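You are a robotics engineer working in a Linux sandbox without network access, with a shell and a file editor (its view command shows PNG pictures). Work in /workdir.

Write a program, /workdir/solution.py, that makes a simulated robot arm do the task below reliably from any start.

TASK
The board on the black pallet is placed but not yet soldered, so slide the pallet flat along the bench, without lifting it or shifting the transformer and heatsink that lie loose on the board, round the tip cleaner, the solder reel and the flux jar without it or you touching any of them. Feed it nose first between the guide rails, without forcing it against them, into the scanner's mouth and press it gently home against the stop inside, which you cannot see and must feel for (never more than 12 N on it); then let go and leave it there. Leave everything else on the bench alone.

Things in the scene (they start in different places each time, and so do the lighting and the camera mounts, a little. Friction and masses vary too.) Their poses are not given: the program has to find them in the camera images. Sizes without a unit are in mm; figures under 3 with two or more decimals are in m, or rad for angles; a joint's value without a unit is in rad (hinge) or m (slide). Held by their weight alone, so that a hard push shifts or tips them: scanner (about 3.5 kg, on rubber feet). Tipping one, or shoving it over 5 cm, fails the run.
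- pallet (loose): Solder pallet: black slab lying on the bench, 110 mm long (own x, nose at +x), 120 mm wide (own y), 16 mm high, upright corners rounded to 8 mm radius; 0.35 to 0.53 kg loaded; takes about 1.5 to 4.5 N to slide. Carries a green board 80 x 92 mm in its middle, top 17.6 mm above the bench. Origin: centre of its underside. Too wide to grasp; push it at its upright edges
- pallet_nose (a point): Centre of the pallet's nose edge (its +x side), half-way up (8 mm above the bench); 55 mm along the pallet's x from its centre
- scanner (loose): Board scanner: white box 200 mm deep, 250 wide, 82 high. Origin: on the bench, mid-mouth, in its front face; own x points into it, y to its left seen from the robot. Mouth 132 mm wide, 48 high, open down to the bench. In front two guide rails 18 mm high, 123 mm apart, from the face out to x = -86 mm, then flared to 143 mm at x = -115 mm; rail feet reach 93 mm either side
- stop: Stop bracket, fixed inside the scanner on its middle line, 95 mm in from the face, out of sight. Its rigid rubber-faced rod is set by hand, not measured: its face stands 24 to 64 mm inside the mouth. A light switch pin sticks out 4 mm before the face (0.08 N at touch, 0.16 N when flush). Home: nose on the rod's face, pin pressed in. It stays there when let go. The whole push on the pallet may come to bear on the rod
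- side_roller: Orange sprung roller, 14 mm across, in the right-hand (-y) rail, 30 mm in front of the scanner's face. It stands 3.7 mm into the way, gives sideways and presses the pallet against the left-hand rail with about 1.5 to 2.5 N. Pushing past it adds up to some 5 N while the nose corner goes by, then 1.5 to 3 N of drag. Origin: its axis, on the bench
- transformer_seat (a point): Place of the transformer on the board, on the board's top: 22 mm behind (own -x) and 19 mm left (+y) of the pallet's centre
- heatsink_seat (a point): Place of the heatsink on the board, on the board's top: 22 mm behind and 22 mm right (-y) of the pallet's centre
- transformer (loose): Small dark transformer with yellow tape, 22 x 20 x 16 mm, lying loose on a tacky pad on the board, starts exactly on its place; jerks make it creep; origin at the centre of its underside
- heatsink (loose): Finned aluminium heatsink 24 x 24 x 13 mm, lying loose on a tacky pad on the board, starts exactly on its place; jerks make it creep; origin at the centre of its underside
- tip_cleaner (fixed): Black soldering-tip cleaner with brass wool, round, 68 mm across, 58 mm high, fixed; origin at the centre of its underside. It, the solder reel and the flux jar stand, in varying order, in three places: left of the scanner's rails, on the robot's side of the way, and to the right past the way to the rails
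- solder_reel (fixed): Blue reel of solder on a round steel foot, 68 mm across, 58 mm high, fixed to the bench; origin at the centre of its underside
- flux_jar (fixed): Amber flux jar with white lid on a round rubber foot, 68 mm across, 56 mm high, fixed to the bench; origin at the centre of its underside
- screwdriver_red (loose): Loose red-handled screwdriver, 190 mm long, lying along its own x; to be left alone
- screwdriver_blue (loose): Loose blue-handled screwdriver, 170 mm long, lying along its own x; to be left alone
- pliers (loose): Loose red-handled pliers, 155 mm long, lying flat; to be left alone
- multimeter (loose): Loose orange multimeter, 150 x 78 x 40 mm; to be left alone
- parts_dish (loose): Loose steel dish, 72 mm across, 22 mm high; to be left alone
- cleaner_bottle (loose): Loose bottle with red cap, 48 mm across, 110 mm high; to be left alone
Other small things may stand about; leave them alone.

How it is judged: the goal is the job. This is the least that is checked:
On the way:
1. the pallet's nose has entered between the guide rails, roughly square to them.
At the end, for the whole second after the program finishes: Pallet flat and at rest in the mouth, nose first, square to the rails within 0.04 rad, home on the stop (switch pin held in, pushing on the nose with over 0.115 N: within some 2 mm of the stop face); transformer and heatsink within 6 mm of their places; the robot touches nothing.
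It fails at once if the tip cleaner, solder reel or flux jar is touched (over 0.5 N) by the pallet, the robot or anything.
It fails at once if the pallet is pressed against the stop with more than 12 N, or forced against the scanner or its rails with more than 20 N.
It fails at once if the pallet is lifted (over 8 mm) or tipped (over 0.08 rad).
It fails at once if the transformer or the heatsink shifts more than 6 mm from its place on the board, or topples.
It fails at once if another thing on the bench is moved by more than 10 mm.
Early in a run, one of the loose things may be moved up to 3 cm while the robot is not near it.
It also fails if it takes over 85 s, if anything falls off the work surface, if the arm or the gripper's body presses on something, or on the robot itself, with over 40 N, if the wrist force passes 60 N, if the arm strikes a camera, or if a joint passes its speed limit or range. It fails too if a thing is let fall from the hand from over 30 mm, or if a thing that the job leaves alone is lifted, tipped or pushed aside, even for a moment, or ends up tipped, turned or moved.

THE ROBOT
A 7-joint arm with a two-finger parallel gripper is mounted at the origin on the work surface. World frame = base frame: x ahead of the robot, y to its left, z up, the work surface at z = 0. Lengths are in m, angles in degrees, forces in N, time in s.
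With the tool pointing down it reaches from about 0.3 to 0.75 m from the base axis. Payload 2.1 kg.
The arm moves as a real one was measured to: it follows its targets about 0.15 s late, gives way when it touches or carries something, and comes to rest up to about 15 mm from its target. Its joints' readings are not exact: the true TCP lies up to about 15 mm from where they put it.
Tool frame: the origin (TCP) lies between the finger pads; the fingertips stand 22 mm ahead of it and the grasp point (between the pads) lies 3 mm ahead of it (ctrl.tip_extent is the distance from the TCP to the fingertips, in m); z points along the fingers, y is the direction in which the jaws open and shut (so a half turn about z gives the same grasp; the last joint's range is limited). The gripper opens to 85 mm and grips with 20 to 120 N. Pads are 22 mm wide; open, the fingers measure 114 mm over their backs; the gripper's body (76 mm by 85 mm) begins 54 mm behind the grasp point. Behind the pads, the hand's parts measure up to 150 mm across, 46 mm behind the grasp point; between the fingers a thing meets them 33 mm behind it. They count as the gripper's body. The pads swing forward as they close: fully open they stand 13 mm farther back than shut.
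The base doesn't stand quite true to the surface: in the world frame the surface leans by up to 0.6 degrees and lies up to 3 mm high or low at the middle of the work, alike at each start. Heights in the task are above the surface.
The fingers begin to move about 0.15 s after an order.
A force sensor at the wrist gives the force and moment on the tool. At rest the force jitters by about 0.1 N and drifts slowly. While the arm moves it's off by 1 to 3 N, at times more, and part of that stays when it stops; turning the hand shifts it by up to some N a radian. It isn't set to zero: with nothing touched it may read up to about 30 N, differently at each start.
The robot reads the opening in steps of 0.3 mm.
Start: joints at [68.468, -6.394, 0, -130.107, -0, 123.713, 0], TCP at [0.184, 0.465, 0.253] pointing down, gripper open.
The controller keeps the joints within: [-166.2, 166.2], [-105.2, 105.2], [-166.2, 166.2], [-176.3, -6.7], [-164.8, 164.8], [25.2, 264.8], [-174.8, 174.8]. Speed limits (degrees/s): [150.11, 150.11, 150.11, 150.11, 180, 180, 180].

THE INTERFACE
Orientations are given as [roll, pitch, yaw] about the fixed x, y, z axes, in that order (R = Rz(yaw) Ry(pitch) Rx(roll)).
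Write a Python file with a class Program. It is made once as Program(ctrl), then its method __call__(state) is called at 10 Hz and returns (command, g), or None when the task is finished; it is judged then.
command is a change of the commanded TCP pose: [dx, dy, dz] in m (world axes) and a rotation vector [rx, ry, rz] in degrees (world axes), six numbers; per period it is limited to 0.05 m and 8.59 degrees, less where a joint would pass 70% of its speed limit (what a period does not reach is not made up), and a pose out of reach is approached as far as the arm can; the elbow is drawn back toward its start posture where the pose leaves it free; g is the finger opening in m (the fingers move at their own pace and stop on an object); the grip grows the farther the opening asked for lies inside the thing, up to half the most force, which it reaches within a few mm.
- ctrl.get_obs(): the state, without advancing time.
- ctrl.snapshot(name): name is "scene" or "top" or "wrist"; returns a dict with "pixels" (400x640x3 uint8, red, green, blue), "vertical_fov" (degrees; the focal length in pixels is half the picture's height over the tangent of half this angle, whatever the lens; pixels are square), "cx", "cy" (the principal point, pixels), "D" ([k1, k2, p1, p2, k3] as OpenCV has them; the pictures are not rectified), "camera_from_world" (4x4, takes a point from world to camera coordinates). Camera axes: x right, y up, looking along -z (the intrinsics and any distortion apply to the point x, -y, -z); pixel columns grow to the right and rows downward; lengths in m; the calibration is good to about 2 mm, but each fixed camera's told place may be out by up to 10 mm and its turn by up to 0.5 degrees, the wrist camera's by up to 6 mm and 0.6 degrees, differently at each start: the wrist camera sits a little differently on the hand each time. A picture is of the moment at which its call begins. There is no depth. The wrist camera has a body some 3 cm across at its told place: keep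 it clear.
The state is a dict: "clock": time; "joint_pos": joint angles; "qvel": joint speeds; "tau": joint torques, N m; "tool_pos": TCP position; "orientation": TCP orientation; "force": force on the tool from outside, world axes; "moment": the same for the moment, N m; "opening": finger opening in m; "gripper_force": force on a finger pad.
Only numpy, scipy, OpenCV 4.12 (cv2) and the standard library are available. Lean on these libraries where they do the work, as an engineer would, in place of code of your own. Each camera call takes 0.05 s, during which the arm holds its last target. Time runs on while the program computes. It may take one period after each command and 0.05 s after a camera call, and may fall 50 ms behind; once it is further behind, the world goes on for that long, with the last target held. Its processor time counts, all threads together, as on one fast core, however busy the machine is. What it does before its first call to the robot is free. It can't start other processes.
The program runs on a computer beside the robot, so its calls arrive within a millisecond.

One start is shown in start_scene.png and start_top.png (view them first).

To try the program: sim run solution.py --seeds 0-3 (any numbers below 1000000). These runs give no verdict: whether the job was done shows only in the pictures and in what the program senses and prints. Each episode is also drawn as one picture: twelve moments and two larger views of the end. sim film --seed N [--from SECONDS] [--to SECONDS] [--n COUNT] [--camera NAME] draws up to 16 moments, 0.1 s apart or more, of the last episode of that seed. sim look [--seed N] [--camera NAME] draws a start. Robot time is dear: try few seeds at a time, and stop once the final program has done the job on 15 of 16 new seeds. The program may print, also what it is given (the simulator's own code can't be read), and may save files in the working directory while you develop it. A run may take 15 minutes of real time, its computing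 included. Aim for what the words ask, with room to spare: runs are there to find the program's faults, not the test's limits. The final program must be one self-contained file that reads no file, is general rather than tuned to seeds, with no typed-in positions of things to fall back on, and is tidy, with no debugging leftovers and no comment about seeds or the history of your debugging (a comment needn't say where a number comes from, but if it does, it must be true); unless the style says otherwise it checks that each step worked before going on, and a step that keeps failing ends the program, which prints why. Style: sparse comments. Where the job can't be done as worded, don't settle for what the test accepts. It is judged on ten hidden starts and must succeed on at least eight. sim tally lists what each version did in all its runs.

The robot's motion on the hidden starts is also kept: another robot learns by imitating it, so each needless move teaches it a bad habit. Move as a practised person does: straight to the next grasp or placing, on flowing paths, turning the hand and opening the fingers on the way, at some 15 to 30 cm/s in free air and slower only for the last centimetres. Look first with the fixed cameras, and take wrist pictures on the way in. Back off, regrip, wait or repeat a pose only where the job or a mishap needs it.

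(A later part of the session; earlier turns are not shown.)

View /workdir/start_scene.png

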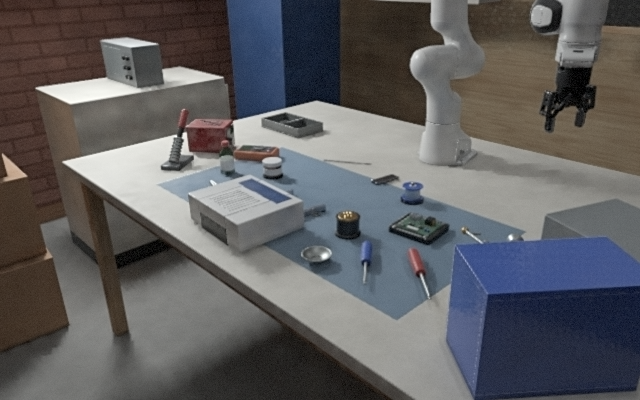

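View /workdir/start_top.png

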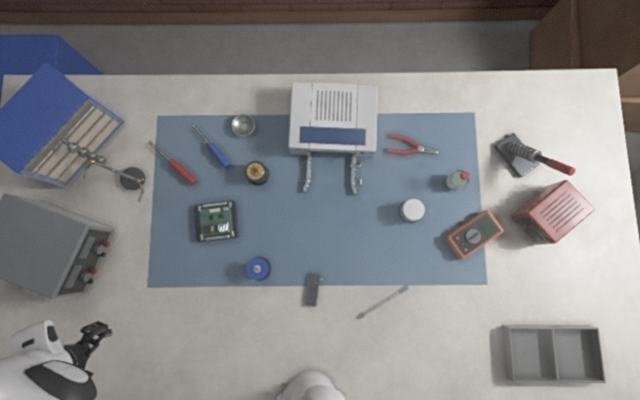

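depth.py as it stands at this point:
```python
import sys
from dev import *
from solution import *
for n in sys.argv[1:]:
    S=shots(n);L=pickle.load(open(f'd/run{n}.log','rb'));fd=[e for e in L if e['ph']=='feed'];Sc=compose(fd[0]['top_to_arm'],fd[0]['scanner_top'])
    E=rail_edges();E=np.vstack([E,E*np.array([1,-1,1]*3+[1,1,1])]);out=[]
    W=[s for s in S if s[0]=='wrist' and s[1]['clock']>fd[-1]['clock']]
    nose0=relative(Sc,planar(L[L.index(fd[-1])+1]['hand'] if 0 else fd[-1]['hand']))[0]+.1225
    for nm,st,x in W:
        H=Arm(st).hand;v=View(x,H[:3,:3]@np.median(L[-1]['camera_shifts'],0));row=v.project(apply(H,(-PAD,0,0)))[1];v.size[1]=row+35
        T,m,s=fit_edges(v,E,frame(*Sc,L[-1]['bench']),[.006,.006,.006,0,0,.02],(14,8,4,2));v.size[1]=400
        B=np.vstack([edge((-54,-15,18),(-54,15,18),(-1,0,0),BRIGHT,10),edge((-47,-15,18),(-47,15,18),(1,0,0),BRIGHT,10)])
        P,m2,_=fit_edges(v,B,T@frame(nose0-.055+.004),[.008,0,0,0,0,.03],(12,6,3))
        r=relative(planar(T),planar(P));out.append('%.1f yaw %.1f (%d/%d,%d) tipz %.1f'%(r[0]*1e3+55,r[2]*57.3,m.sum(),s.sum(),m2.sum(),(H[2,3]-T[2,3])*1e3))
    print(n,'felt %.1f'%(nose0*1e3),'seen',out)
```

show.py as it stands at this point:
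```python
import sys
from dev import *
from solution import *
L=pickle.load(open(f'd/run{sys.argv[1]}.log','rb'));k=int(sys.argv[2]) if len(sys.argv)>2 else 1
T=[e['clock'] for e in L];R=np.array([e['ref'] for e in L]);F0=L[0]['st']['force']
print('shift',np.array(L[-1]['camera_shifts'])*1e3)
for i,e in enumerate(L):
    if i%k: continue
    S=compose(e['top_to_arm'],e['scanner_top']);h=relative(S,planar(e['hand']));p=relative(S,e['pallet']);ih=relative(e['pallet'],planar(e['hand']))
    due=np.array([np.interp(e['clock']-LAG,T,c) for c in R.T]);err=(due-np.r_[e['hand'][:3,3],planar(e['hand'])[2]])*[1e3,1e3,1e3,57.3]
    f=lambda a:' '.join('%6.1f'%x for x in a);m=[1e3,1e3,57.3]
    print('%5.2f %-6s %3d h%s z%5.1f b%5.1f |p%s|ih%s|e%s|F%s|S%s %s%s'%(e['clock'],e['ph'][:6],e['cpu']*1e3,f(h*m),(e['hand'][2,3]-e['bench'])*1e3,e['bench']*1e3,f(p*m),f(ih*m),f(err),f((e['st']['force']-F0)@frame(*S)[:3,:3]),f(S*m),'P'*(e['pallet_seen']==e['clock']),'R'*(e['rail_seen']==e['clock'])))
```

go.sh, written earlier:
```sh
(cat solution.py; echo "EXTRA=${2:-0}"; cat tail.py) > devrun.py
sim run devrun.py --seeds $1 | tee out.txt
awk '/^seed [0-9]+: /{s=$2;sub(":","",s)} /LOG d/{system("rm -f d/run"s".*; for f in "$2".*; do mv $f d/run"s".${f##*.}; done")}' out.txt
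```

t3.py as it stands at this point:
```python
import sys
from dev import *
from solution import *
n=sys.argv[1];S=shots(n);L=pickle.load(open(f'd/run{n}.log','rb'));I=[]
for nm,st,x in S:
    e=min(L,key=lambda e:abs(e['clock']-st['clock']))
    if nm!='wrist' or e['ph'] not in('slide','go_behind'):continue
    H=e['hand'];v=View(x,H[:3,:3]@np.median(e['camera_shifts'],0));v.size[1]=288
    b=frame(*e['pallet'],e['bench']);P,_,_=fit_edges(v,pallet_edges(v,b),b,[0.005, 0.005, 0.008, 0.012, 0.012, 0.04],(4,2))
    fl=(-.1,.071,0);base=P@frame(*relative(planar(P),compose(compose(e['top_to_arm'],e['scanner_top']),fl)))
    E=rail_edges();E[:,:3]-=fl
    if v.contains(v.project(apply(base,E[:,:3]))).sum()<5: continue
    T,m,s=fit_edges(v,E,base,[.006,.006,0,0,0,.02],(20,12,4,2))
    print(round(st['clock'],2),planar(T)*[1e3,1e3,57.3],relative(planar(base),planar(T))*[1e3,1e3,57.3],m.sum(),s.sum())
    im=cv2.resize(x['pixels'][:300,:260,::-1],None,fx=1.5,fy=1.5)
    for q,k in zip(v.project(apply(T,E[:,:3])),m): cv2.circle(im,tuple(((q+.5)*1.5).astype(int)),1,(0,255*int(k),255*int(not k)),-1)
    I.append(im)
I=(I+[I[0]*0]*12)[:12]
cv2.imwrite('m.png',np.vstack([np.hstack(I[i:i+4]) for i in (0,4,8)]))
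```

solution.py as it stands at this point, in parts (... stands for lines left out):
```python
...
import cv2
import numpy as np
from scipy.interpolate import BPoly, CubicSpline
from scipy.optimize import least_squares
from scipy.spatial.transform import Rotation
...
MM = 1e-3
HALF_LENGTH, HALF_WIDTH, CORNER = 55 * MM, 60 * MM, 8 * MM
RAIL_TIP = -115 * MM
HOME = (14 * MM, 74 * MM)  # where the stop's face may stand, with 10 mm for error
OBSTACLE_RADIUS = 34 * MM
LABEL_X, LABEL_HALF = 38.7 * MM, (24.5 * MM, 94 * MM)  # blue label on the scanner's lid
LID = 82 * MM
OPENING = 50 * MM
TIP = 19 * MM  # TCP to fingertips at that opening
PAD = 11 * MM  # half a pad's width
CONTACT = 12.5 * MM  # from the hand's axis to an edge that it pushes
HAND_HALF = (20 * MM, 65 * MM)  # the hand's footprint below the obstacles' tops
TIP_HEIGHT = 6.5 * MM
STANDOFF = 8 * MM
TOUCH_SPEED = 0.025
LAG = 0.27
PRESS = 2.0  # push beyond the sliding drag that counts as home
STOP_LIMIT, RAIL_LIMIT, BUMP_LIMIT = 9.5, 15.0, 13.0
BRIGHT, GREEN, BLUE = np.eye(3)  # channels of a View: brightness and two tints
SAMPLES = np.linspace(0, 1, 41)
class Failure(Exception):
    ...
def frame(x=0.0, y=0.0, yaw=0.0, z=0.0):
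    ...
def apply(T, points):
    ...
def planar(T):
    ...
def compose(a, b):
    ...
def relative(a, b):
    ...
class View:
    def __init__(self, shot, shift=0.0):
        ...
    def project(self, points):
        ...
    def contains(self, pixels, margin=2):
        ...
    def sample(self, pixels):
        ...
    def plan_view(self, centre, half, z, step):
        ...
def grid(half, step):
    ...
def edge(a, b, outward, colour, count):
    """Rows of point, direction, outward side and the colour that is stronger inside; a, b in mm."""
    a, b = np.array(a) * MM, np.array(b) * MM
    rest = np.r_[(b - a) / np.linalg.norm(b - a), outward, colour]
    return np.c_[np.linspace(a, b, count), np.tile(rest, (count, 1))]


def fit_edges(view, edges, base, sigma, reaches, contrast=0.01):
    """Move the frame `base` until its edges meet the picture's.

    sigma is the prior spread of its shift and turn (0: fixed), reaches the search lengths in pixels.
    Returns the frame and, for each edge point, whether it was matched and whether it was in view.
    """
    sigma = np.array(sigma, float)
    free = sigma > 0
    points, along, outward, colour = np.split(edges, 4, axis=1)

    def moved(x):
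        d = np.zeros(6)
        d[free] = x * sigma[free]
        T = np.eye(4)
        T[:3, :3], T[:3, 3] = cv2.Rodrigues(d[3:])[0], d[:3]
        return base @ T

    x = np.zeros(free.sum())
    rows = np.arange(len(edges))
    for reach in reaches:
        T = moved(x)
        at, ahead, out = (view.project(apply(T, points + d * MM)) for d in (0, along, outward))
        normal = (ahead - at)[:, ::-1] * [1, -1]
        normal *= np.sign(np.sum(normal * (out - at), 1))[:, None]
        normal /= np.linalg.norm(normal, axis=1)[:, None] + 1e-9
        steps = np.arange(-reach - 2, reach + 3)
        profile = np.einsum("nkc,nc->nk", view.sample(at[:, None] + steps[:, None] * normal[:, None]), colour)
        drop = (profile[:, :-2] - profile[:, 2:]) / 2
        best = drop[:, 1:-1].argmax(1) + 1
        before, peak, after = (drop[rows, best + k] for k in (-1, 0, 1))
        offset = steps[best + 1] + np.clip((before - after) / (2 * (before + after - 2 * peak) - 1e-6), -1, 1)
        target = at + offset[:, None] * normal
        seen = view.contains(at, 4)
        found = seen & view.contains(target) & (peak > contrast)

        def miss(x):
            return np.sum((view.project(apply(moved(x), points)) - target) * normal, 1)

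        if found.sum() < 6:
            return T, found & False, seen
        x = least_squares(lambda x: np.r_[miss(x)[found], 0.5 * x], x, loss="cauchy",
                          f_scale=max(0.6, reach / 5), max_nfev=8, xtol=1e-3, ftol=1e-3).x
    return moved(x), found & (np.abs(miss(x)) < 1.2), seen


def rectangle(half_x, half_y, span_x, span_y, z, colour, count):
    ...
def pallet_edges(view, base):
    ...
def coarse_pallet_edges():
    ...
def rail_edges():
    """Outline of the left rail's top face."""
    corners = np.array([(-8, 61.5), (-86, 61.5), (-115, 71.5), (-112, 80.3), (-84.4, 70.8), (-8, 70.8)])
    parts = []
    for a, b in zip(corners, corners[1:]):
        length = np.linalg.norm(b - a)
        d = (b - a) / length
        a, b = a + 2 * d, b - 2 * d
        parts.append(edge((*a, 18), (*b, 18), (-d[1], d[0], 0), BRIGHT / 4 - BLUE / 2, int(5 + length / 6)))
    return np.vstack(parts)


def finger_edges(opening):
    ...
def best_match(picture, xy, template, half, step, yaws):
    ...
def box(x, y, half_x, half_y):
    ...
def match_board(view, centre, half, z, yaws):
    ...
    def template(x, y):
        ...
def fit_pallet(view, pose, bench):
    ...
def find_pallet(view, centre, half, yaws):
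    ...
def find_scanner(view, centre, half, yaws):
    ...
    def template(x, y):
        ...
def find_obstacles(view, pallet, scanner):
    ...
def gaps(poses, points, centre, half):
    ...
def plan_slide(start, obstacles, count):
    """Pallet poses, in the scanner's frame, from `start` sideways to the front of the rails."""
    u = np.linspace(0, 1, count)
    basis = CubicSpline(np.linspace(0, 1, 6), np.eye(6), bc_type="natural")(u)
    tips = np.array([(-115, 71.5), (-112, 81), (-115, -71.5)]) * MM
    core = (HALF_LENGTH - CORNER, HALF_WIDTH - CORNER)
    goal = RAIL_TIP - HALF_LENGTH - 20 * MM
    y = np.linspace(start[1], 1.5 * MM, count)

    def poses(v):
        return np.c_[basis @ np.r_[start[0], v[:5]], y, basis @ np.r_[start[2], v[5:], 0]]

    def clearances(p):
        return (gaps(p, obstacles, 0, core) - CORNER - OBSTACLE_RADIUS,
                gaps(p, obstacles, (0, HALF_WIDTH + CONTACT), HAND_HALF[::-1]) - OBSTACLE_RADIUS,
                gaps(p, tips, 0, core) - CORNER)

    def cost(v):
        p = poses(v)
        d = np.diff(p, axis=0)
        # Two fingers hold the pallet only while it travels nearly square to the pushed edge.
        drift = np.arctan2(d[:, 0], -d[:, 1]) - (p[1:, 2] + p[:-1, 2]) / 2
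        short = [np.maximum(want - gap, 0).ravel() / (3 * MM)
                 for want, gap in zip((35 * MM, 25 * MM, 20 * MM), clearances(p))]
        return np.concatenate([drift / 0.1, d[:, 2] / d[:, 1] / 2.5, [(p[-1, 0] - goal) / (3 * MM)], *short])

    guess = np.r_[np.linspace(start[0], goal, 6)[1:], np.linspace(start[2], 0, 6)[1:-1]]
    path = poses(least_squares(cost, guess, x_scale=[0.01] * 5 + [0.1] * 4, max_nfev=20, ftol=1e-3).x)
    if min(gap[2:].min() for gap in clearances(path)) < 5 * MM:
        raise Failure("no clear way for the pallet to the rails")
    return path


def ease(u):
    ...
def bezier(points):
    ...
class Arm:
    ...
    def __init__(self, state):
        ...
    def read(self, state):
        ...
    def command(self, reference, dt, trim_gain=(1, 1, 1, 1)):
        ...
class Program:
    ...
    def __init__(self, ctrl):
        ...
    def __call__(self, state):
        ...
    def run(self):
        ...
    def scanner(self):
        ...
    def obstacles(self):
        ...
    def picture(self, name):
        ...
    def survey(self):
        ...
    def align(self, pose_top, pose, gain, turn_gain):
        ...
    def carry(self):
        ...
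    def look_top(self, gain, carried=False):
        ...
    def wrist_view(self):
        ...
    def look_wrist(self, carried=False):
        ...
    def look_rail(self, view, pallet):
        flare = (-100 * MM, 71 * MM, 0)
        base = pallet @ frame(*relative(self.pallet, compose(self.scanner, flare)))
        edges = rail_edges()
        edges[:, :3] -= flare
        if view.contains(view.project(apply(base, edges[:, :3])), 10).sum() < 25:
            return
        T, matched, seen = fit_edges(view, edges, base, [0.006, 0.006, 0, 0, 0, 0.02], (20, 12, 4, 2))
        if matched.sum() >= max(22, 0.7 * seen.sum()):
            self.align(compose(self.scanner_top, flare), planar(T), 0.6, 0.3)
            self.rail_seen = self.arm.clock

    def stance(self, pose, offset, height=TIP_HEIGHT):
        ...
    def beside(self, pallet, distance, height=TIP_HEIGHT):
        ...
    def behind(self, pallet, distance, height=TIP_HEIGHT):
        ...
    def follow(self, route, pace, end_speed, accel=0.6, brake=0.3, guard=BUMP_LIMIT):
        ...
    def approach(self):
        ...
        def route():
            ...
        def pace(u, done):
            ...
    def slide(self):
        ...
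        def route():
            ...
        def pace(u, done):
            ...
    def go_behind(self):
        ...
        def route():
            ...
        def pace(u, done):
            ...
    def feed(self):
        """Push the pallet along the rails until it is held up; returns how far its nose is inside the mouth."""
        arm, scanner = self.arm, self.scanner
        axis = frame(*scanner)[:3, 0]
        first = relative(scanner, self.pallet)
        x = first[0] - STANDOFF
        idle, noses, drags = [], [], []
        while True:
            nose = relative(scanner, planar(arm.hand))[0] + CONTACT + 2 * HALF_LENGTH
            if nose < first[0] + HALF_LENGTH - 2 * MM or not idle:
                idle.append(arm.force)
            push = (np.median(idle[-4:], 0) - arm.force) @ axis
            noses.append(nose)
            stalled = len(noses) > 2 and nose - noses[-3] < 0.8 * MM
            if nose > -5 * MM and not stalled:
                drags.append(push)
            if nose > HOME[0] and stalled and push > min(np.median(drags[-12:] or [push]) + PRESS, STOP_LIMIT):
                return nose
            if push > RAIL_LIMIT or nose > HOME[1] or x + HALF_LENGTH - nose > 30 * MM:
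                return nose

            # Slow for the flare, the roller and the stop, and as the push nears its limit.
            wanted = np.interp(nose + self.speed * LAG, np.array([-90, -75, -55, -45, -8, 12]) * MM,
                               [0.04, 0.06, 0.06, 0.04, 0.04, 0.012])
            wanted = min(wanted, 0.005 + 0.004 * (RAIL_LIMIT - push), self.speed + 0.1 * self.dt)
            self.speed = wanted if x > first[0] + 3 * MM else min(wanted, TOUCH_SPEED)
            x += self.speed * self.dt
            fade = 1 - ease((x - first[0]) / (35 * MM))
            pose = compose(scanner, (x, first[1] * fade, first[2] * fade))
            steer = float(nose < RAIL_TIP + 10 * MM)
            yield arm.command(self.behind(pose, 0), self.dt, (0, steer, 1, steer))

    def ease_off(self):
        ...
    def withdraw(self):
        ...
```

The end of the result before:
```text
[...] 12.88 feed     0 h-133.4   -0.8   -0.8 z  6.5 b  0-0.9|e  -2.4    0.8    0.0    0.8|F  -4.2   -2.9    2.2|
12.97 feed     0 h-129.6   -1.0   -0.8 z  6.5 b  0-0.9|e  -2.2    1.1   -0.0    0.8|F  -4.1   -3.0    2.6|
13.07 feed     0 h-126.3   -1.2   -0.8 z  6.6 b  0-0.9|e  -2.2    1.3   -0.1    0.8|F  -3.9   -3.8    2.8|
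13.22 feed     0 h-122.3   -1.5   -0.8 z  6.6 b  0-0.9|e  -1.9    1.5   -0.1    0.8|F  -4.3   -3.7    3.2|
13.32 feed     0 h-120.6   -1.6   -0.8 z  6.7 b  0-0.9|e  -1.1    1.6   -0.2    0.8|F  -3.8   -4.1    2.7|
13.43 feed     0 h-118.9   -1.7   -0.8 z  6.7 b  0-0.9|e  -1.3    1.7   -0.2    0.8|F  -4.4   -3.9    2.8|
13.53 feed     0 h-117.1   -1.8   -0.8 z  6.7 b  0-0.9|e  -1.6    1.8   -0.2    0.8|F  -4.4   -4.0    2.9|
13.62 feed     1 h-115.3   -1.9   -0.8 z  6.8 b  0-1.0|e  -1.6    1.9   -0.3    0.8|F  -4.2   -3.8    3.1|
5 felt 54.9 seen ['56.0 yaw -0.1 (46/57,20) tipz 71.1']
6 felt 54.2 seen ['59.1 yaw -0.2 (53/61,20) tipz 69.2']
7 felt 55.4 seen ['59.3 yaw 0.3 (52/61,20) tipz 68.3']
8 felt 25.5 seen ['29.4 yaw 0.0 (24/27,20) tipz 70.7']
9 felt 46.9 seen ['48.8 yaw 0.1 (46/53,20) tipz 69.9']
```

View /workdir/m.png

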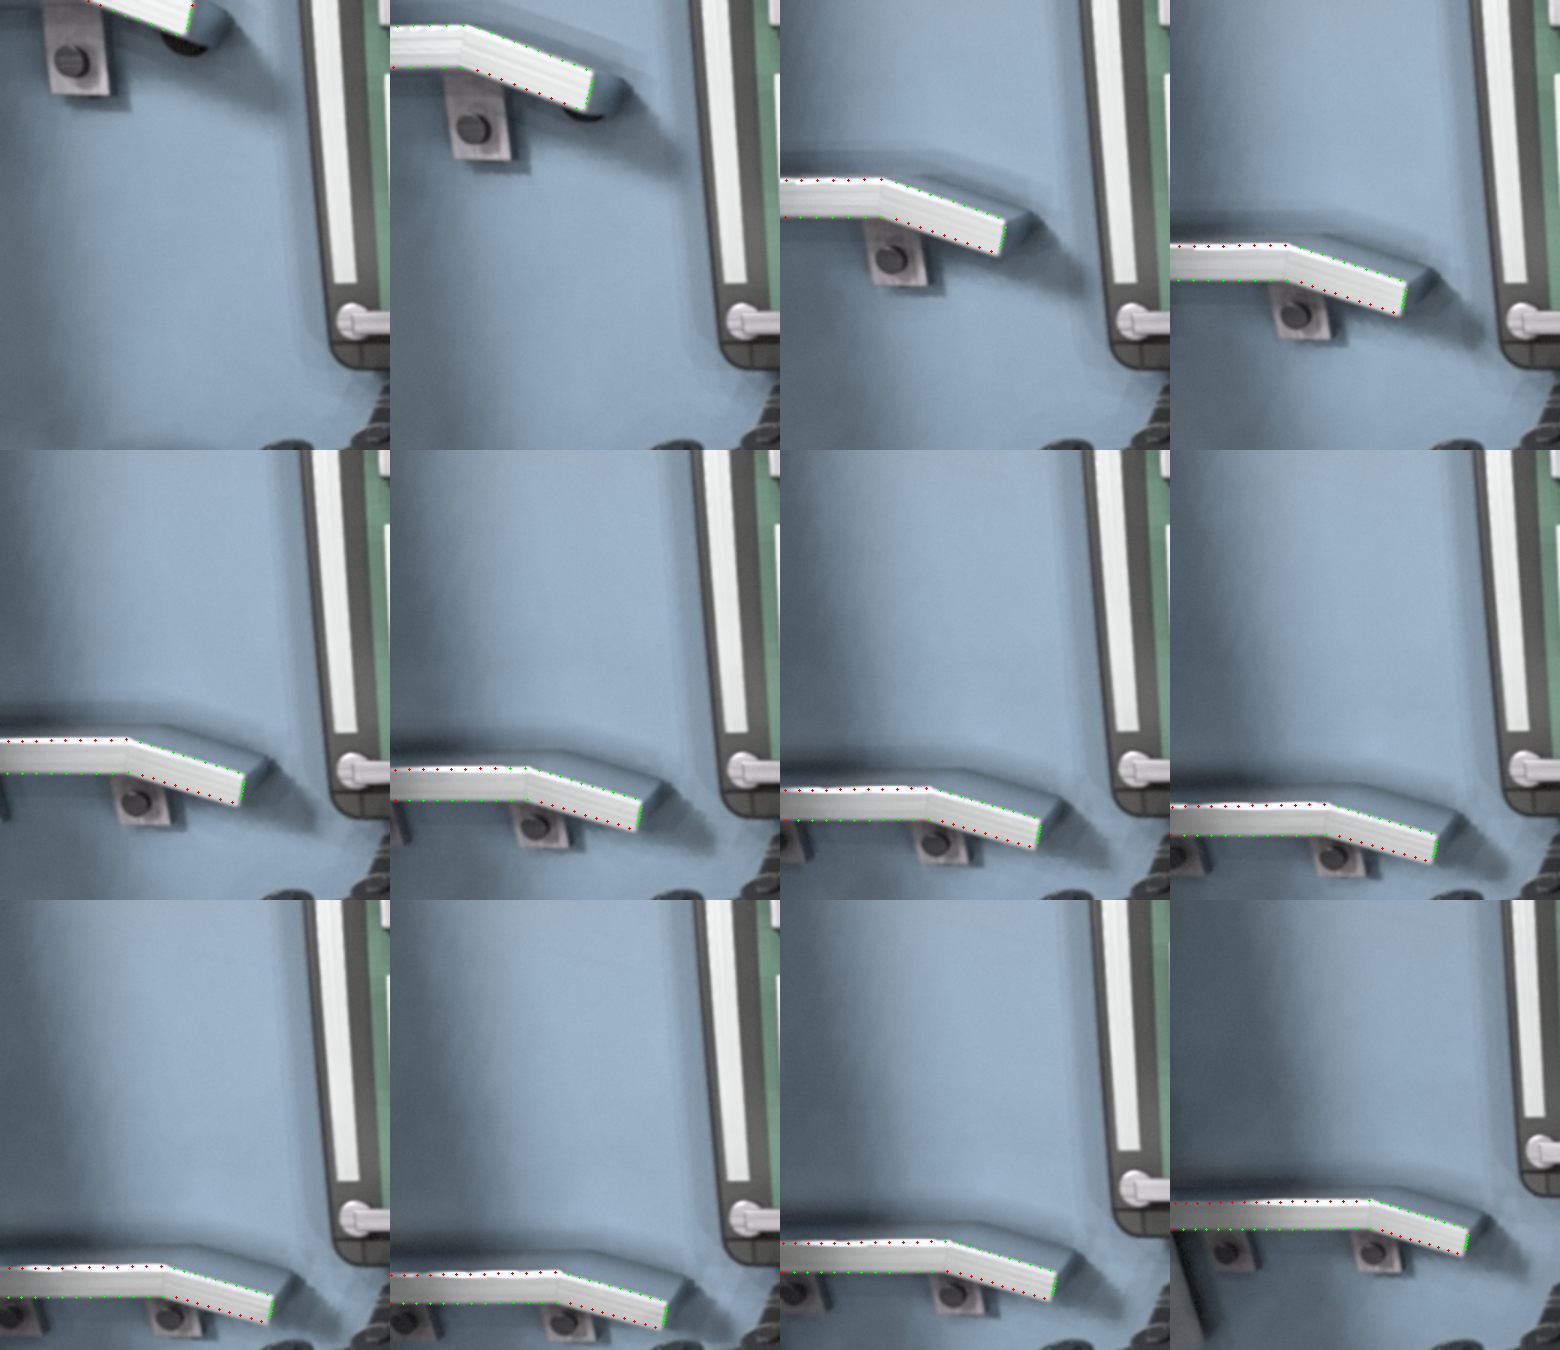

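```bash
cd /workdir; python3 - <<'E'
s=open('solution.py').read()
def rep(a,b):
    global s
    assert s.count(a)==1,(s.count(a),a)
    s=s.replace(a,b)
rep("contrast=0.01):","contrast=0.01, slack=1.2):")
rep("f_scale=max(0.6, reach / 5)","f_scale=max(slack / 2, reach / 5)")
rep("np.abs(miss(x)) < 1.2","np.abs(miss(x)) < slack")
rep("(20, 12, 4, 2))","(20, 12, 5, 3), slack=3)")
rep("(-112, 80.3), (-84.4, 70.8), (-8, 70.8)])","(-111.8, 80.9), (-84.3, 71.4), (-8, 71.4)])")
rep("np.linspace(start[1], 1.5 * MM, count)","np.linspace(start[1], 0.7 * MM, count)")
rep('''        x = first[0] - STANDOFF
''','''        x, give = first[0] - STANDOFF, 0.0
''')
rep('''            nose = relative(scanner, planar(arm.hand))[0] + CONTACT + 2 * HALF_LENGTH
''','''            hand = relative(scanner, planar(arm.hand))
            nose = hand[0] + CONTACT + 2 * HALF_LENGTH
''')
rep('''            fade = 1 - ease((x - first[0]) / (35 * MM))
            pose = compose(scanner, (x, first[1] * fade, first[2] * fade))
            steer = float(nose < RAIL_TIP + 10 * MM)
''','''
            # Steer on to the axis first; between the rails, go where they lead.
            steer = nose < RAIL_TIP + 20 * MM
            if not steer:
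                give = np.clip(give + self.dt * (hand[1] - self.sidestep - give), -8 * MM, 8 * MM)
            fade = 1 - ease((x - first[0]) / (35 * MM))
            pose = compose(scanner, (x, first[1] * fade + give, first[2] * fade))
''')
rep("[0.04, 0.06, 0.06, 0.04, 0.04, 0.012]","[0.035, 0.06, 0.06, 0.04, 0.04, 0.012]")
rep("np.array([-90, -75, -55,","np.array([-82, -70, -55,")
open('solution.py','w').write(s)
E
sed -i 's/(20,12,4,2))/(20,12,5,3),slack=3)/' t3.py; python3 t3.py 6; python3 t3.py 5 | tail -8; rm d/run[5-9].sh*;  bash go.sh 10-13 1 | grep -v -e LOG -e drawn -e printed; python3 summ.py 10 11 12 13; python3 chk.py 10 11 12 13; python3 depth.py 10 11 12 13
```

```text
6.0 [611.9787 -37.5505  -0.2655] [-1.4913 -1.3294  0.8727] 11 11
6.15 [611.4348 -37.4042  -1.0684] [-0.8957 -0.5687  0.0582] 34 34
6.45 [609.9411 -37.2775  -0.7984] [-2.4158 -0.5398  0.349 ] 37 37
6.6 [609.2907 -37.1374  -0.4722] [-3.0672 -0.413   0.6754] 41 41
6.75 [609.0013 -37.1474  -0.4584] [-3.3558 -0.4271  0.6892] 43 43
6.9 [608.8446 -37.1843  -0.3723] [-3.5116 -0.4652  0.7752] 43 43
7.05 [608.4932 -37.201   -0.1661] [-3.862  -0.4914  0.9816] 45 45
7.2 [608.457  -37.2686  -0.1549] [-3.8981 -0.558   0.9927] 47 47
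7.35 [608.0772 -37.4505   0.0386] [-4.2748 -0.7512  1.1863] 49 49
7.5 [608.1641 -37.3887   0.0769] [-4.1893 -0.6862  1.2246] 46 46
7.65 [608.4937 -37.2097   0.0203] [-3.8564 -0.5014  1.1679] 49 49
7.8 [608.7436 -37.662   -0.1499] [-3.596  -0.9464  0.9977] 57 57
6.37 [567.9461  16.8752  -1.7652] [0.1401 0.157  0.147 ] 45 45
6.52 [567.6927  16.8882  -1.9231] [0.1836 0.2412 0.0852] 45 45
6.67 [567.6051  16.7977  -1.844 ] [0.1943 0.2037 0.2304] 45 45
6.82 [567.5633  16.9032  -1.7674] [0.2477 0.5298 0.1734] 45 45
6.97 [567.3767  16.804   -1.8655] [0.0642 0.425  0.0753] 45 45
7.12 [567.423   16.8405  -1.8325] [0.1087 0.4636 0.1083] 45 45
7.27 [567.8274  16.8939  -1.8938] [0.2274 0.138  0.1293] 47 47
7.42 [567.7452  16.4732  -2.0478] [0.0676 0.0382 0.1081] 56 56
seed 10: ran (20.56 s, 0.06 s of it while the program computed)
  peaks (forces smoothed over 0.04 s; joint_speed as a share of its limit): {'wrist_N': 5.99, 'joint_speed': 0.37}
    The pallet is home on the stop, 52 mm inside the mouth.
seed 11: ran (18.57 s, 0.12 s of it while the program computed)
  peaks (forces smoothed over 0.04 s; joint_speed as a share of its limit): {'wrist_N': 6.28, 'joint_speed': 0.36}
    The pallet is home on the stop, 30 mm inside the mouth.
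seed 12: ran (18.8 s, 0.4 s of it while the program computed)
  peaks (forces smoothed over 0.04 s; joint_speed as a share of its limit): {'wrist_N': 6.4, 'joint_speed': 0.36}
    The pallet is home on the stop, 35 mm inside the mouth.
seed 13: ran (19.87 s, 0.17 s of it while the program computed)
  peaks (forces smoothed over 0.04 s; joint_speed as a share of its limit): {'wrist_N': 6.78, 'joint_speed': 0.35}
    The pallet is home on the stop, 41 mm inside the mouth.
4 run
10: T19.2 cpu0.29 dtmax0.15 cam [-6.2  2.6  2.2] map [11.2 -6.2  2.1] moved S [19. -9.  0.] P [-7.  0.  1.]
   slide z 4.3..7.8 slip 0.4..0.5 depth 72.6..72.7 yaw 89.8..89.8 clear pal 34 hand 25 rail 20 looks 24 32 rail 12 end [-190.2   -0.2   -0.3] step 0
   feed z 5.7..7.6 push flare 1.9 roller 2.6 drag 2.5 peak 4.9 Fy -2.5..0.0 Fz -0.7..2.7 end [-70.7  -2.4  -0.3] nose 51.8
11: T17.2 cpu0.45 dtmax0.15 cam [-7.5 -3.   1. ] map [18.5 -3.5  1.8] moved S [-8. 26. -0.] P [-5. -1.  0.]
   slide z 3.4..7.2 slip -0.1..0.1 depth 72.5..72.7 yaw 89.9..90.0 clear pal 34 hand 25 rail 9 looks 23 31 rail 12 end [-191.8   -0.5   -0.3] step -0
   feed z 5.7..8.4 push flare 3.7 roller 4.6 drag 3.0 peak 5.2 Fy -3.1..0.7 Fz -0.7..3.6 end [-92.9   1.5  -0.7] nose 29.6
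12: T17.3 cpu0.50 dtmax0.20 cam [-0.9 -0.9 -4.1] map [  7.9 -11.    1.4] moved S [-13.   9.  -0.] P [-7.  0.  1.]
   slide z 3.4..7.2 slip 0.2..0.3 depth 72.9..73.0 yaw 90.1..90.2 clear pal 33 hand 24 rail 17 looks 21 28 rail 9 end [-191.1   -1.2   -0.3] step -0
   feed z 6.1..8.4 push flare 3.4 roller 4.3 drag 3.0 peak 5.1 Fy -3.4..0.2 Fz -0.9..3.8 end [-87.5  -1.6  -0.3] nose 35.0
13: T18.5 cpu0.37 dtmax0.15 cam [-2.9 -4.4 -3.1] map [ -4.3 -10.8   1.7] moved S [ -6. -27.  -0.] P [-2.  1.  0.]
   slide z 4.0..8.0 slip -0.1..-0.0 depth 73.0..73.2 yaw 90.0..90.1 clear pal 32 hand 26 rail 21 looks 24 33 rail 10 end [-192.4   -0.4   -0.3] step -0
   feed z 5.8..8.3 push flare 2.6 roller 3.7 drag 3.2 peak 5.4 Fy -2.9..0.5 Fz -1.0..3.4 end [-81.8  -2.8  -0.4] nose 40.7
10 stall dF [-2.1 -0.1  1.1] lever 274 | sliding lever 289 | tip z by rails:6.1(66/67) y 1.5 x 6.5
11 stall dF [-1.6  0.   0.9] lever 279 | sliding lever 274 | tip z by rails:5.7(42/46) y 4.1 x 6.0
12 stall dF [-2.   0.1  1.4] lever 249 | sliding lever 256 | tip z by rails:5.4(49/54) y 0.9 x 6.0
13 stall dF [-1.8  0.3  0.9] lever 259 | sliding lever 259 | tip z by rails:6.3(52/56) y -0.2 x 6.1
10 felt 51.8 seen ['55.3 yaw 0.5 (57/58,20) tipz 70.0']
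11 felt 29.6 seen ['32.5 yaw 0.5 (31/34,20) tipz 71.5']
12 felt 35.0 seen ['37.6 yaw 0.2 (36/37,20) tipz 70.2']
13 felt 40.7 seen ['43.4 yaw 0.1 (43/47,20) tipz 69.9']
```

```bash
cd /workdir; python3 show.py 11 | grep -e slide -e go_beh | cut -c1-200 | head -38; python3 show.py 11 | grep feed | awk 'NR%3==0' | cut -c1-50,95-150
```

```bash
cd /workdir; sim film --seed 11 --from 2.5 --to 10 --n 12 --camera top; cp pics/$(ls -t pics | head -1) m.png
```

View /workdir/m.png

```text
 2.42 slide   85 h-231.0  460.2   86.4 z  4.7 b  2.3 |p-241.0  377.6   -4.1|ih   4.1   83.2   90.5|e  -3.6   -1.7    1.5   -0.5|F   0.3   -0.4    0.6|S 690.3  -89.0   -5.5 P
 2.58 slide   45 h-231.6  459.0   86.3 z  3.4 b  2.4 |p-241.2  377.9   -4.1|ih   3.7   81.6   90.5|e  -3.4   -1.6    2.7   -0.4|F   0.2   -0.0    0.2|S 690.3  -89.0   -5.5 P
 2.73 slide   75 h-230.9  457.0   86.0 z  4.2 b  2.4 |p-238.8  378.3   -4.5|ih   1.7   79.0   90.5|e  -2.0   -3.0    2.1   -0.0|F   0.2   -0.1   -0.1|S 690.5  -87.9   -5.1 
 2.88 slide   74 h-232.8  452.4   86.1 z  5.9 b  2.3 |p-239.0  378.2   -4.5|ih   0.3   74.4   90.7|e  -0.9   -2.1    0.5    0.2|F   0.3   -0.4    0.2|S 690.5  -87.9   -5.1 P
 3.02 slide   80 h-235.2  448.9   86.5 z  6.8 b  2.2 |p-239.5  376.5   -3.4|ih   0.0   72.5   89.9|e  -0.5   -2.3   -0.2    0.4|F   0.9    0.7   -0.4|S 690.5  -87.9   -5.1 P
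 3.17 slide  139 h-224.0  421.9   87.0 z  6.8 b  2.2 |p-227.7  349.5   -2.9|ih   0.0   72.5   89.9|e   0.1   -3.6   -0.2    0.5|F   0.1    1.0   -0.6|S 679.6  -62.6   -5.1 
 3.33 slide  159 h-225.6  416.8   87.7 z  6.9 b  2.0 |p-228.5  344.4   -2.3|ih  -0.1   72.5   90.0|e  -0.1   -5.7   -0.2    0.9|F   0.7    1.3   -0.4|S 679.6  -62.6   -5.1 P
 3.48 slide   44 h-227.1  407.7   89.1 z  6.8 b  1.9 |p-228.1  335.2   -0.9|ih  -0.0   72.5   90.0|e  -0.4   -6.9   -0.0    1.4|F   0.4    1.6    0.7|S 679.6  -62.6   -5.1 P
 3.62 slide   72 h-227.5  395.3   91.3 z  6.6 b  1.9 |p-225.8  322.8    1.3|ih  -0.0   72.5   90.0|e  -0.9   -7.4    0.0    1.7|F   0.8    1.3    0.4|S 677.5  -63.7   -5.3 
 3.77 slide  152 h-228.5  379.4   93.6 z  6.5 b  1.8 |p-223.8  307.0    3.7|ih  -0.0   72.6   90.0|e  -1.2   -7.3    0.1    1.7|F   0.4    1.3   -0.3|S 677.5  -63.7   -5.3 P
 3.92 slide   82 h-229.5  362.3   95.9 z  6.4 b  1.6 |p-222.0  290.2    5.9|ih  -0.0   72.6   90.0|e  -0.8   -6.4    0.3    1.5|F   0.3    1.1   -0.1|S 677.5  -63.7   -5.3 P
 4.08 slide  121 h-229.3  346.1   98.2 z  6.2 b  1.6 |p-218.9  274.4    8.2|ih  -0.0   72.5   90.0|e   0.3   -5.8    0.4    1.2|F   0.4    0.0   -0.2|S 675.3  -64.8   -5.4 
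 4.22 slide   62 h-228.8  329.5  100.0 z  6.3 b  1.4 |p-216.1  258.1   10.0|ih  -0.1   72.6   90.0|e   1.7   -5.5    0.4    0.8|F  -0.2    1.2   -0.6|S 675.3  -64.8   -5.4 P
 4.38 slide   75 h-226.7  312.5  101.3 z  6.3 b  1.3 |p-212.4  241.3   11.3|ih  -0.0   72.6   90.0|e   2.3   -5.0    0.4    0.2|F   1.0    0.4   -0.5|S 675.3  -64.8   -5.4 P
 4.53 slide   93 h-222.3  296.5  101.9 z  6.2 b  1.3 |p-207.3  225.6   11.9|ih  -0.0   72.5   90.0|e   3.1   -4.4    0.4   -0.3|F  -0.1    0.8   -0.7|S 674.3  -65.0   -5.4 
 4.67 slide   50 h-218.4  280.8  101.9 z  6.3 b  1.2 |p-203.3  209.8   11.9|ih  -0.1   72.6   90.0|e   3.7   -4.6    0.3   -0.8|F  -0.2    0.3   -1.0|S 674.3  -65.0   -5.4 P
 4.83 slide   72 h-214.2  265.3  101.3 z  6.4 b  1.2 |p-199.9  194.1   11.3|ih  -0.0   72.6   90.0|e   3.6   -5.1    0.3   -1.3|F  -0.1    0.7   -0.9|S 674.3  -65.0   -5.4 P
 4.97 slide   65 h-207.8  251.2   99.6 z  6.4 b  1.2 |p-195.7  179.8    9.6|ih  -0.0   72.5   90.0|e   4.3   -5.0    0.1   -1.8|F   0.3   -0.9   -0.5|S 674.4  -64.8   -4.9 
 5.12 slide   54 h-202.5  235.5   97.9 z  6.6 b  1.0 |p-192.4  163.5    7.9|ih   0.0   72.7   89.9|e   3.5   -4.6    0.0   -2.1|F  -0.5    1.4    0.2|S 674.4  -64.8   -4.9 P
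 5.28 slide   79 h-198.0  219.1   96.2 z  6.9 b  0.8 |p-190.2  146.9    6.2|ih   0.0   72.5   90.0|e   2.2   -4.3    0.0   -2.1|F   0.4   -0.0   -0.8|S 674.4  -64.8   -4.9 P
 5.42 slide   65 h-192.8  203.3   94.4 z  6.8 b  0.8 |p-187.3  131.0    4.4|ih   0.0   72.5   90.0|e   1.9   -3.4   -0.1   -2.2|F   0.5    0.8   -0.1|S 673.0  -65.2   -4.8 
 5.58 slide   51 h-190.1  187.4   92.5 z  6.9 b  0.6 |p-186.9  114.9    2.6|ih   0.0   72.5   90.0|e   1.1   -3.6   -0.2   -1.8|F   0.7    0.3   -0.3|S 673.0  -65.2   -4.8 P
 5.72 slide   78 h-187.6  172.8   91.1 z  6.9 b  0.4 |p-186.2  100.3    1.2|ih   0.0   72.5   89.9|e  -0.0   -4.1   -0.2   -1.1|F   0.0   -0.5   -0.3|S 670.6  -67.5   -5.1 PR
 5.88 slide   56 h-187.6  155.9   89.9 z  6.8 b  0.4 |p-187.7   83.4   -0.0|ih   0.0   72.5   89.9|e   0.4   -3.9   -0.2   -0.6|F   0.6    0.5   -0.2|S 670.6  -67.5   -5.1 
 6.03 slide  100 h-186.2  140.1   88.8 z  7.0 b  0.2 |p-187.7   67.6   -1.2|ih   0.0   72.5   90.0|e  -0.1   -4.1   -0.2   -0.2|F   0.4    0.1   -1.0|S 669.3  -68.4   -4.8 PR
 6.17 slide  163 h-186.4  123.4   88.2 z  7.0 b  0.0 |p-188.7   50.9   -1.7|ih   0.1   72.5   89.9|e  -0.1   -3.3   -0.1    0.3|F  -0.0    0.5   -0.7|S 668.7  -68.4   -4.6 PR
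 6.33 slide   63 h-188.0  107.3   88.3 z  7.0 b -0.2 |p-190.1   34.8   -1.6|ih   0.0   72.5   90.0|e   0.1   -2.7   -0.2    0.5|F   1.0   -0.3   -0.8|S 668.2  -68.1   -4.5 PR
 6.47 slide   59 h-189.9   93.4   88.9 z  7.1 b -0.3 |p-191.3   20.9   -1.1|ih   0.0   72.5   90.0|e   1.1   -0.7   -0.3    0.6|F  -0.6    0.6   -1.1|S 667.8  -67.7   -4.7 PR
 6.62 slide   55 h-191.2   84.6   89.4 z  7.1 b -0.4 |p-192.0   12.1   -0.6|ih   0.0   72.5   90.0|e   1.8    0.3   -0.4    0.4|F  -0.1    1.2   -0.9|S 667.5  -67.4   -4.8 PR
 6.78 slide   90 h-191.8   79.4   89.7 z  7.1 b -0.4 |p-192.1    6.9   -0.3|ih   0.0   72.5   90.0|e   2.0    0.5   -0.5    0.2|F   0.4    1.0   -0.5|S 667.4  -67.1   -4.8 PR
 6.92 slide   57 h-191.8   75.9   89.8 z  7.2 b -0.5 |p-192.1    3.4   -0.2|ih   0.0   72.5   90.0|e   1.8    0.5   -0.6    0.1|F   0.7    0.6    0.2|S 667.3  -67.0   -4.8 PR
 7.08 go_beh  81 h-191.7   73.2   89.8 z  7.2 b -0.5 |p-191.9    0.7   -0.2|ih   0.0   72.5   90.0|e   1.6    1.0   -0.6    0.1|F   0.1    1.1   -0.1|S 667.2  -66.9   -4.8 PR
 7.22 go_beh  58 h-191.5   71.9   89.8 z  7.2 b -0.5 |p-191.8   -0.6   -0.2|ih   0.1   72.5   90.0|e   1.3    3.0    1.1    0.1|F  -0.0   -0.2   -0.6|S 667.3  -66.6   -4.7 PR
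 7.38 go_beh  59 h-191.1   79.7   90.3 z 11.1 b -0.1 |p-191.6    0.5   -0.3|ih   0.1   79.3   90.5|e  -0.9    2.8    8.4   -0.9|F   0.1    0.6   -1.7|S 667.4  -66.3   -4.5 PR
 7.53 go_beh  58 h-189.1   85.8   90.1 z 27.0 b  0.5 |p-191.8   -0.5   -0.3|ih   2.3   86.3   90.4|e  -9.3   -3.7   13.1   -3.3|F  -0.0    0.8   -0.8|S 667.3  -66.9   -4.7 PR
 7.67 go_beh   0 h-193.9   80.3   84.9 z 48.7 b  0.5 |p-191.8   -0.5   -0.3|ih  -2.6   80.8   85.2|e -11.3   -4.4    6.3   -5.8|F  -0.3    1.2    1.6|S 667.3  -66.9   -4.7 
 7.78 go_beh   0 h-200.1   73.3   79.4 z 59.7 b  0.5 |p-191.8   -0.5   -0.3|ih  -8.8   73.7   79.7|e  -9.8   -2.5    2.5   -6.4|F   0.6   -1.1    1.7|S 667.3  -66.9   -4.7 
 7.88 go_beh   0 h-207.5   66.4   72.7 z 67.4 b  0.5 |p-191.8   -0.5   -0.3|ih -16.0   66.8   73.0|e  -5.8    0.2   -1.4   -4.4|F  -0.5   -1.2    1.3|S 667.3  -66.9   -4.7 
 9.57 feed     0 h-264.4   -0.7    0.3 z  6.2 b  0 0.5|e  -2.1    0.8    0.3   -0.5|F  -0.7    0.0   -0.0|
 9.93 feed     1 h-257.1   -0.2   -0.2 z  7.2 b  0 0.1|e  -0.6    0.1   -0.7   -0.1|F  -2.3   -0.1    0.6|
10.22 feed     0 h-247.3    0.5   -0.3 z  7.3 b  0 0.0|e  -2.9   -0.3   -0.8    0.0|F  -1.5    0.2    0.3|
10.53 feed     0 h-234.8    0.9   -0.2 z  7.3 b  0 0.1|e  -5.0   -0.5   -0.8    0.1|F  -1.4    0.8    1.2|
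10.88 feed     0 h-223.6    1.2   -0.2 z  6.7 b  0 0.1|e  -4.9   -0.8   -0.2    0.2|F  -2.3    0.4    1.1|
11.18 feed     0 h-212.8    1.4   -0.2 z  6.8 b  0 0.1|e  -6.1   -0.9   -0.3    0.2|F  -2.4    0.7    1.3|
11.53 feed     0 h-201.7    1.0   -0.4 z  6.8 b  0-0.1|e  -3.7   -0.3   -0.3    0.4|F  -2.7   -0.3    1.2|
11.82 feed     0 h-186.3    2.7   -0.4 z  6.8 b  0-0.1|e  -5.8   -1.7   -0.3    0.4|F  -1.6   -0.7    1.2|
12.12 feed     0 h-170.4    3.2   -0.5 z  6.6 b  0-0.2|e  -6.0   -1.6   -0.1    0.5|F  -1.7   -0.2    1.9|
12.47 feed     0 h-158.5    3.9   -0.6 z  5.7 b  0-0.3|e  -3.9   -1.8    0.8    0.6|F  -2.6   -0.8    1.1|
12.78 feed     0 h-151.6    2.4   -0.8 z  5.9 b  0-0.5|e  -0.5   -0.1    0.6    0.8|F  -5.3   -3.1    1.4|
13.07 feed     0 h-137.1    3.1   -0.7 z  5.8 b  0-0.4|e  -3.1   -0.4    0.7    0.7|F  -3.8   -2.0    1.3|
13.43 feed     0 h-126.2    2.7   -0.7 z  6.0 b  0-0.4|e  -2.2   -0.1    0.5    0.7|F  -3.1   -1.9    0.8|
13.72 feed     0 h-118.7    2.3   -0.7 z  6.1 b  0-0.4|e  -2.6    0.4    0.4    0.7|F  -3.7   -2.4    1.5|
14.07 feed     0 h-112.8    2.1   -0.7 z  6.2 b  0-0.4|e  -2.4    0.5    0.3    0.7|F  -3.6   -2.1    1.8|
14.38 feed     0 h-109.6    2.4   -0.7 z  6.2 b  0-0.4|e  -2.5    0.2    0.3    0.7|F  -3.8   -2.3    1.0|
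14.68 feed     0 h-106.0    2.2   -0.7 z  6.2 b  0-0.4|e  -2.5    0.4    0.3    0.7|F  -3.8   -2.1    1.8|
15.03 feed     0 h-102.3    2.0   -0.7 z  6.3 b  0-0.4|e  -2.0    0.5    0.2    0.7|F  -3.7   -2.3    1.4|
15.32 feed     0 h -98.9    1.8   -0.7 z  6.4 b  0-0.4|e  -2.3    0.6    0.1    0.7|F  -3.6   -2.4    1.0|
15.62 feed     0 h -95.4    1.6   -0.7 z  6.4 b  0-0.4|e  -2.2    0.7    0.1    0.7|F  -3.4   -2.1    1.5|
15.97 feed     0 h -92.9    1.5   -0.7 z  6.5 b  0-0.4|e  -0.9    0.6    0.0    0.7|F  -4.9   -2.3    2.0|
```

```text
picture: /workdir/pics/part_1_11.png
```

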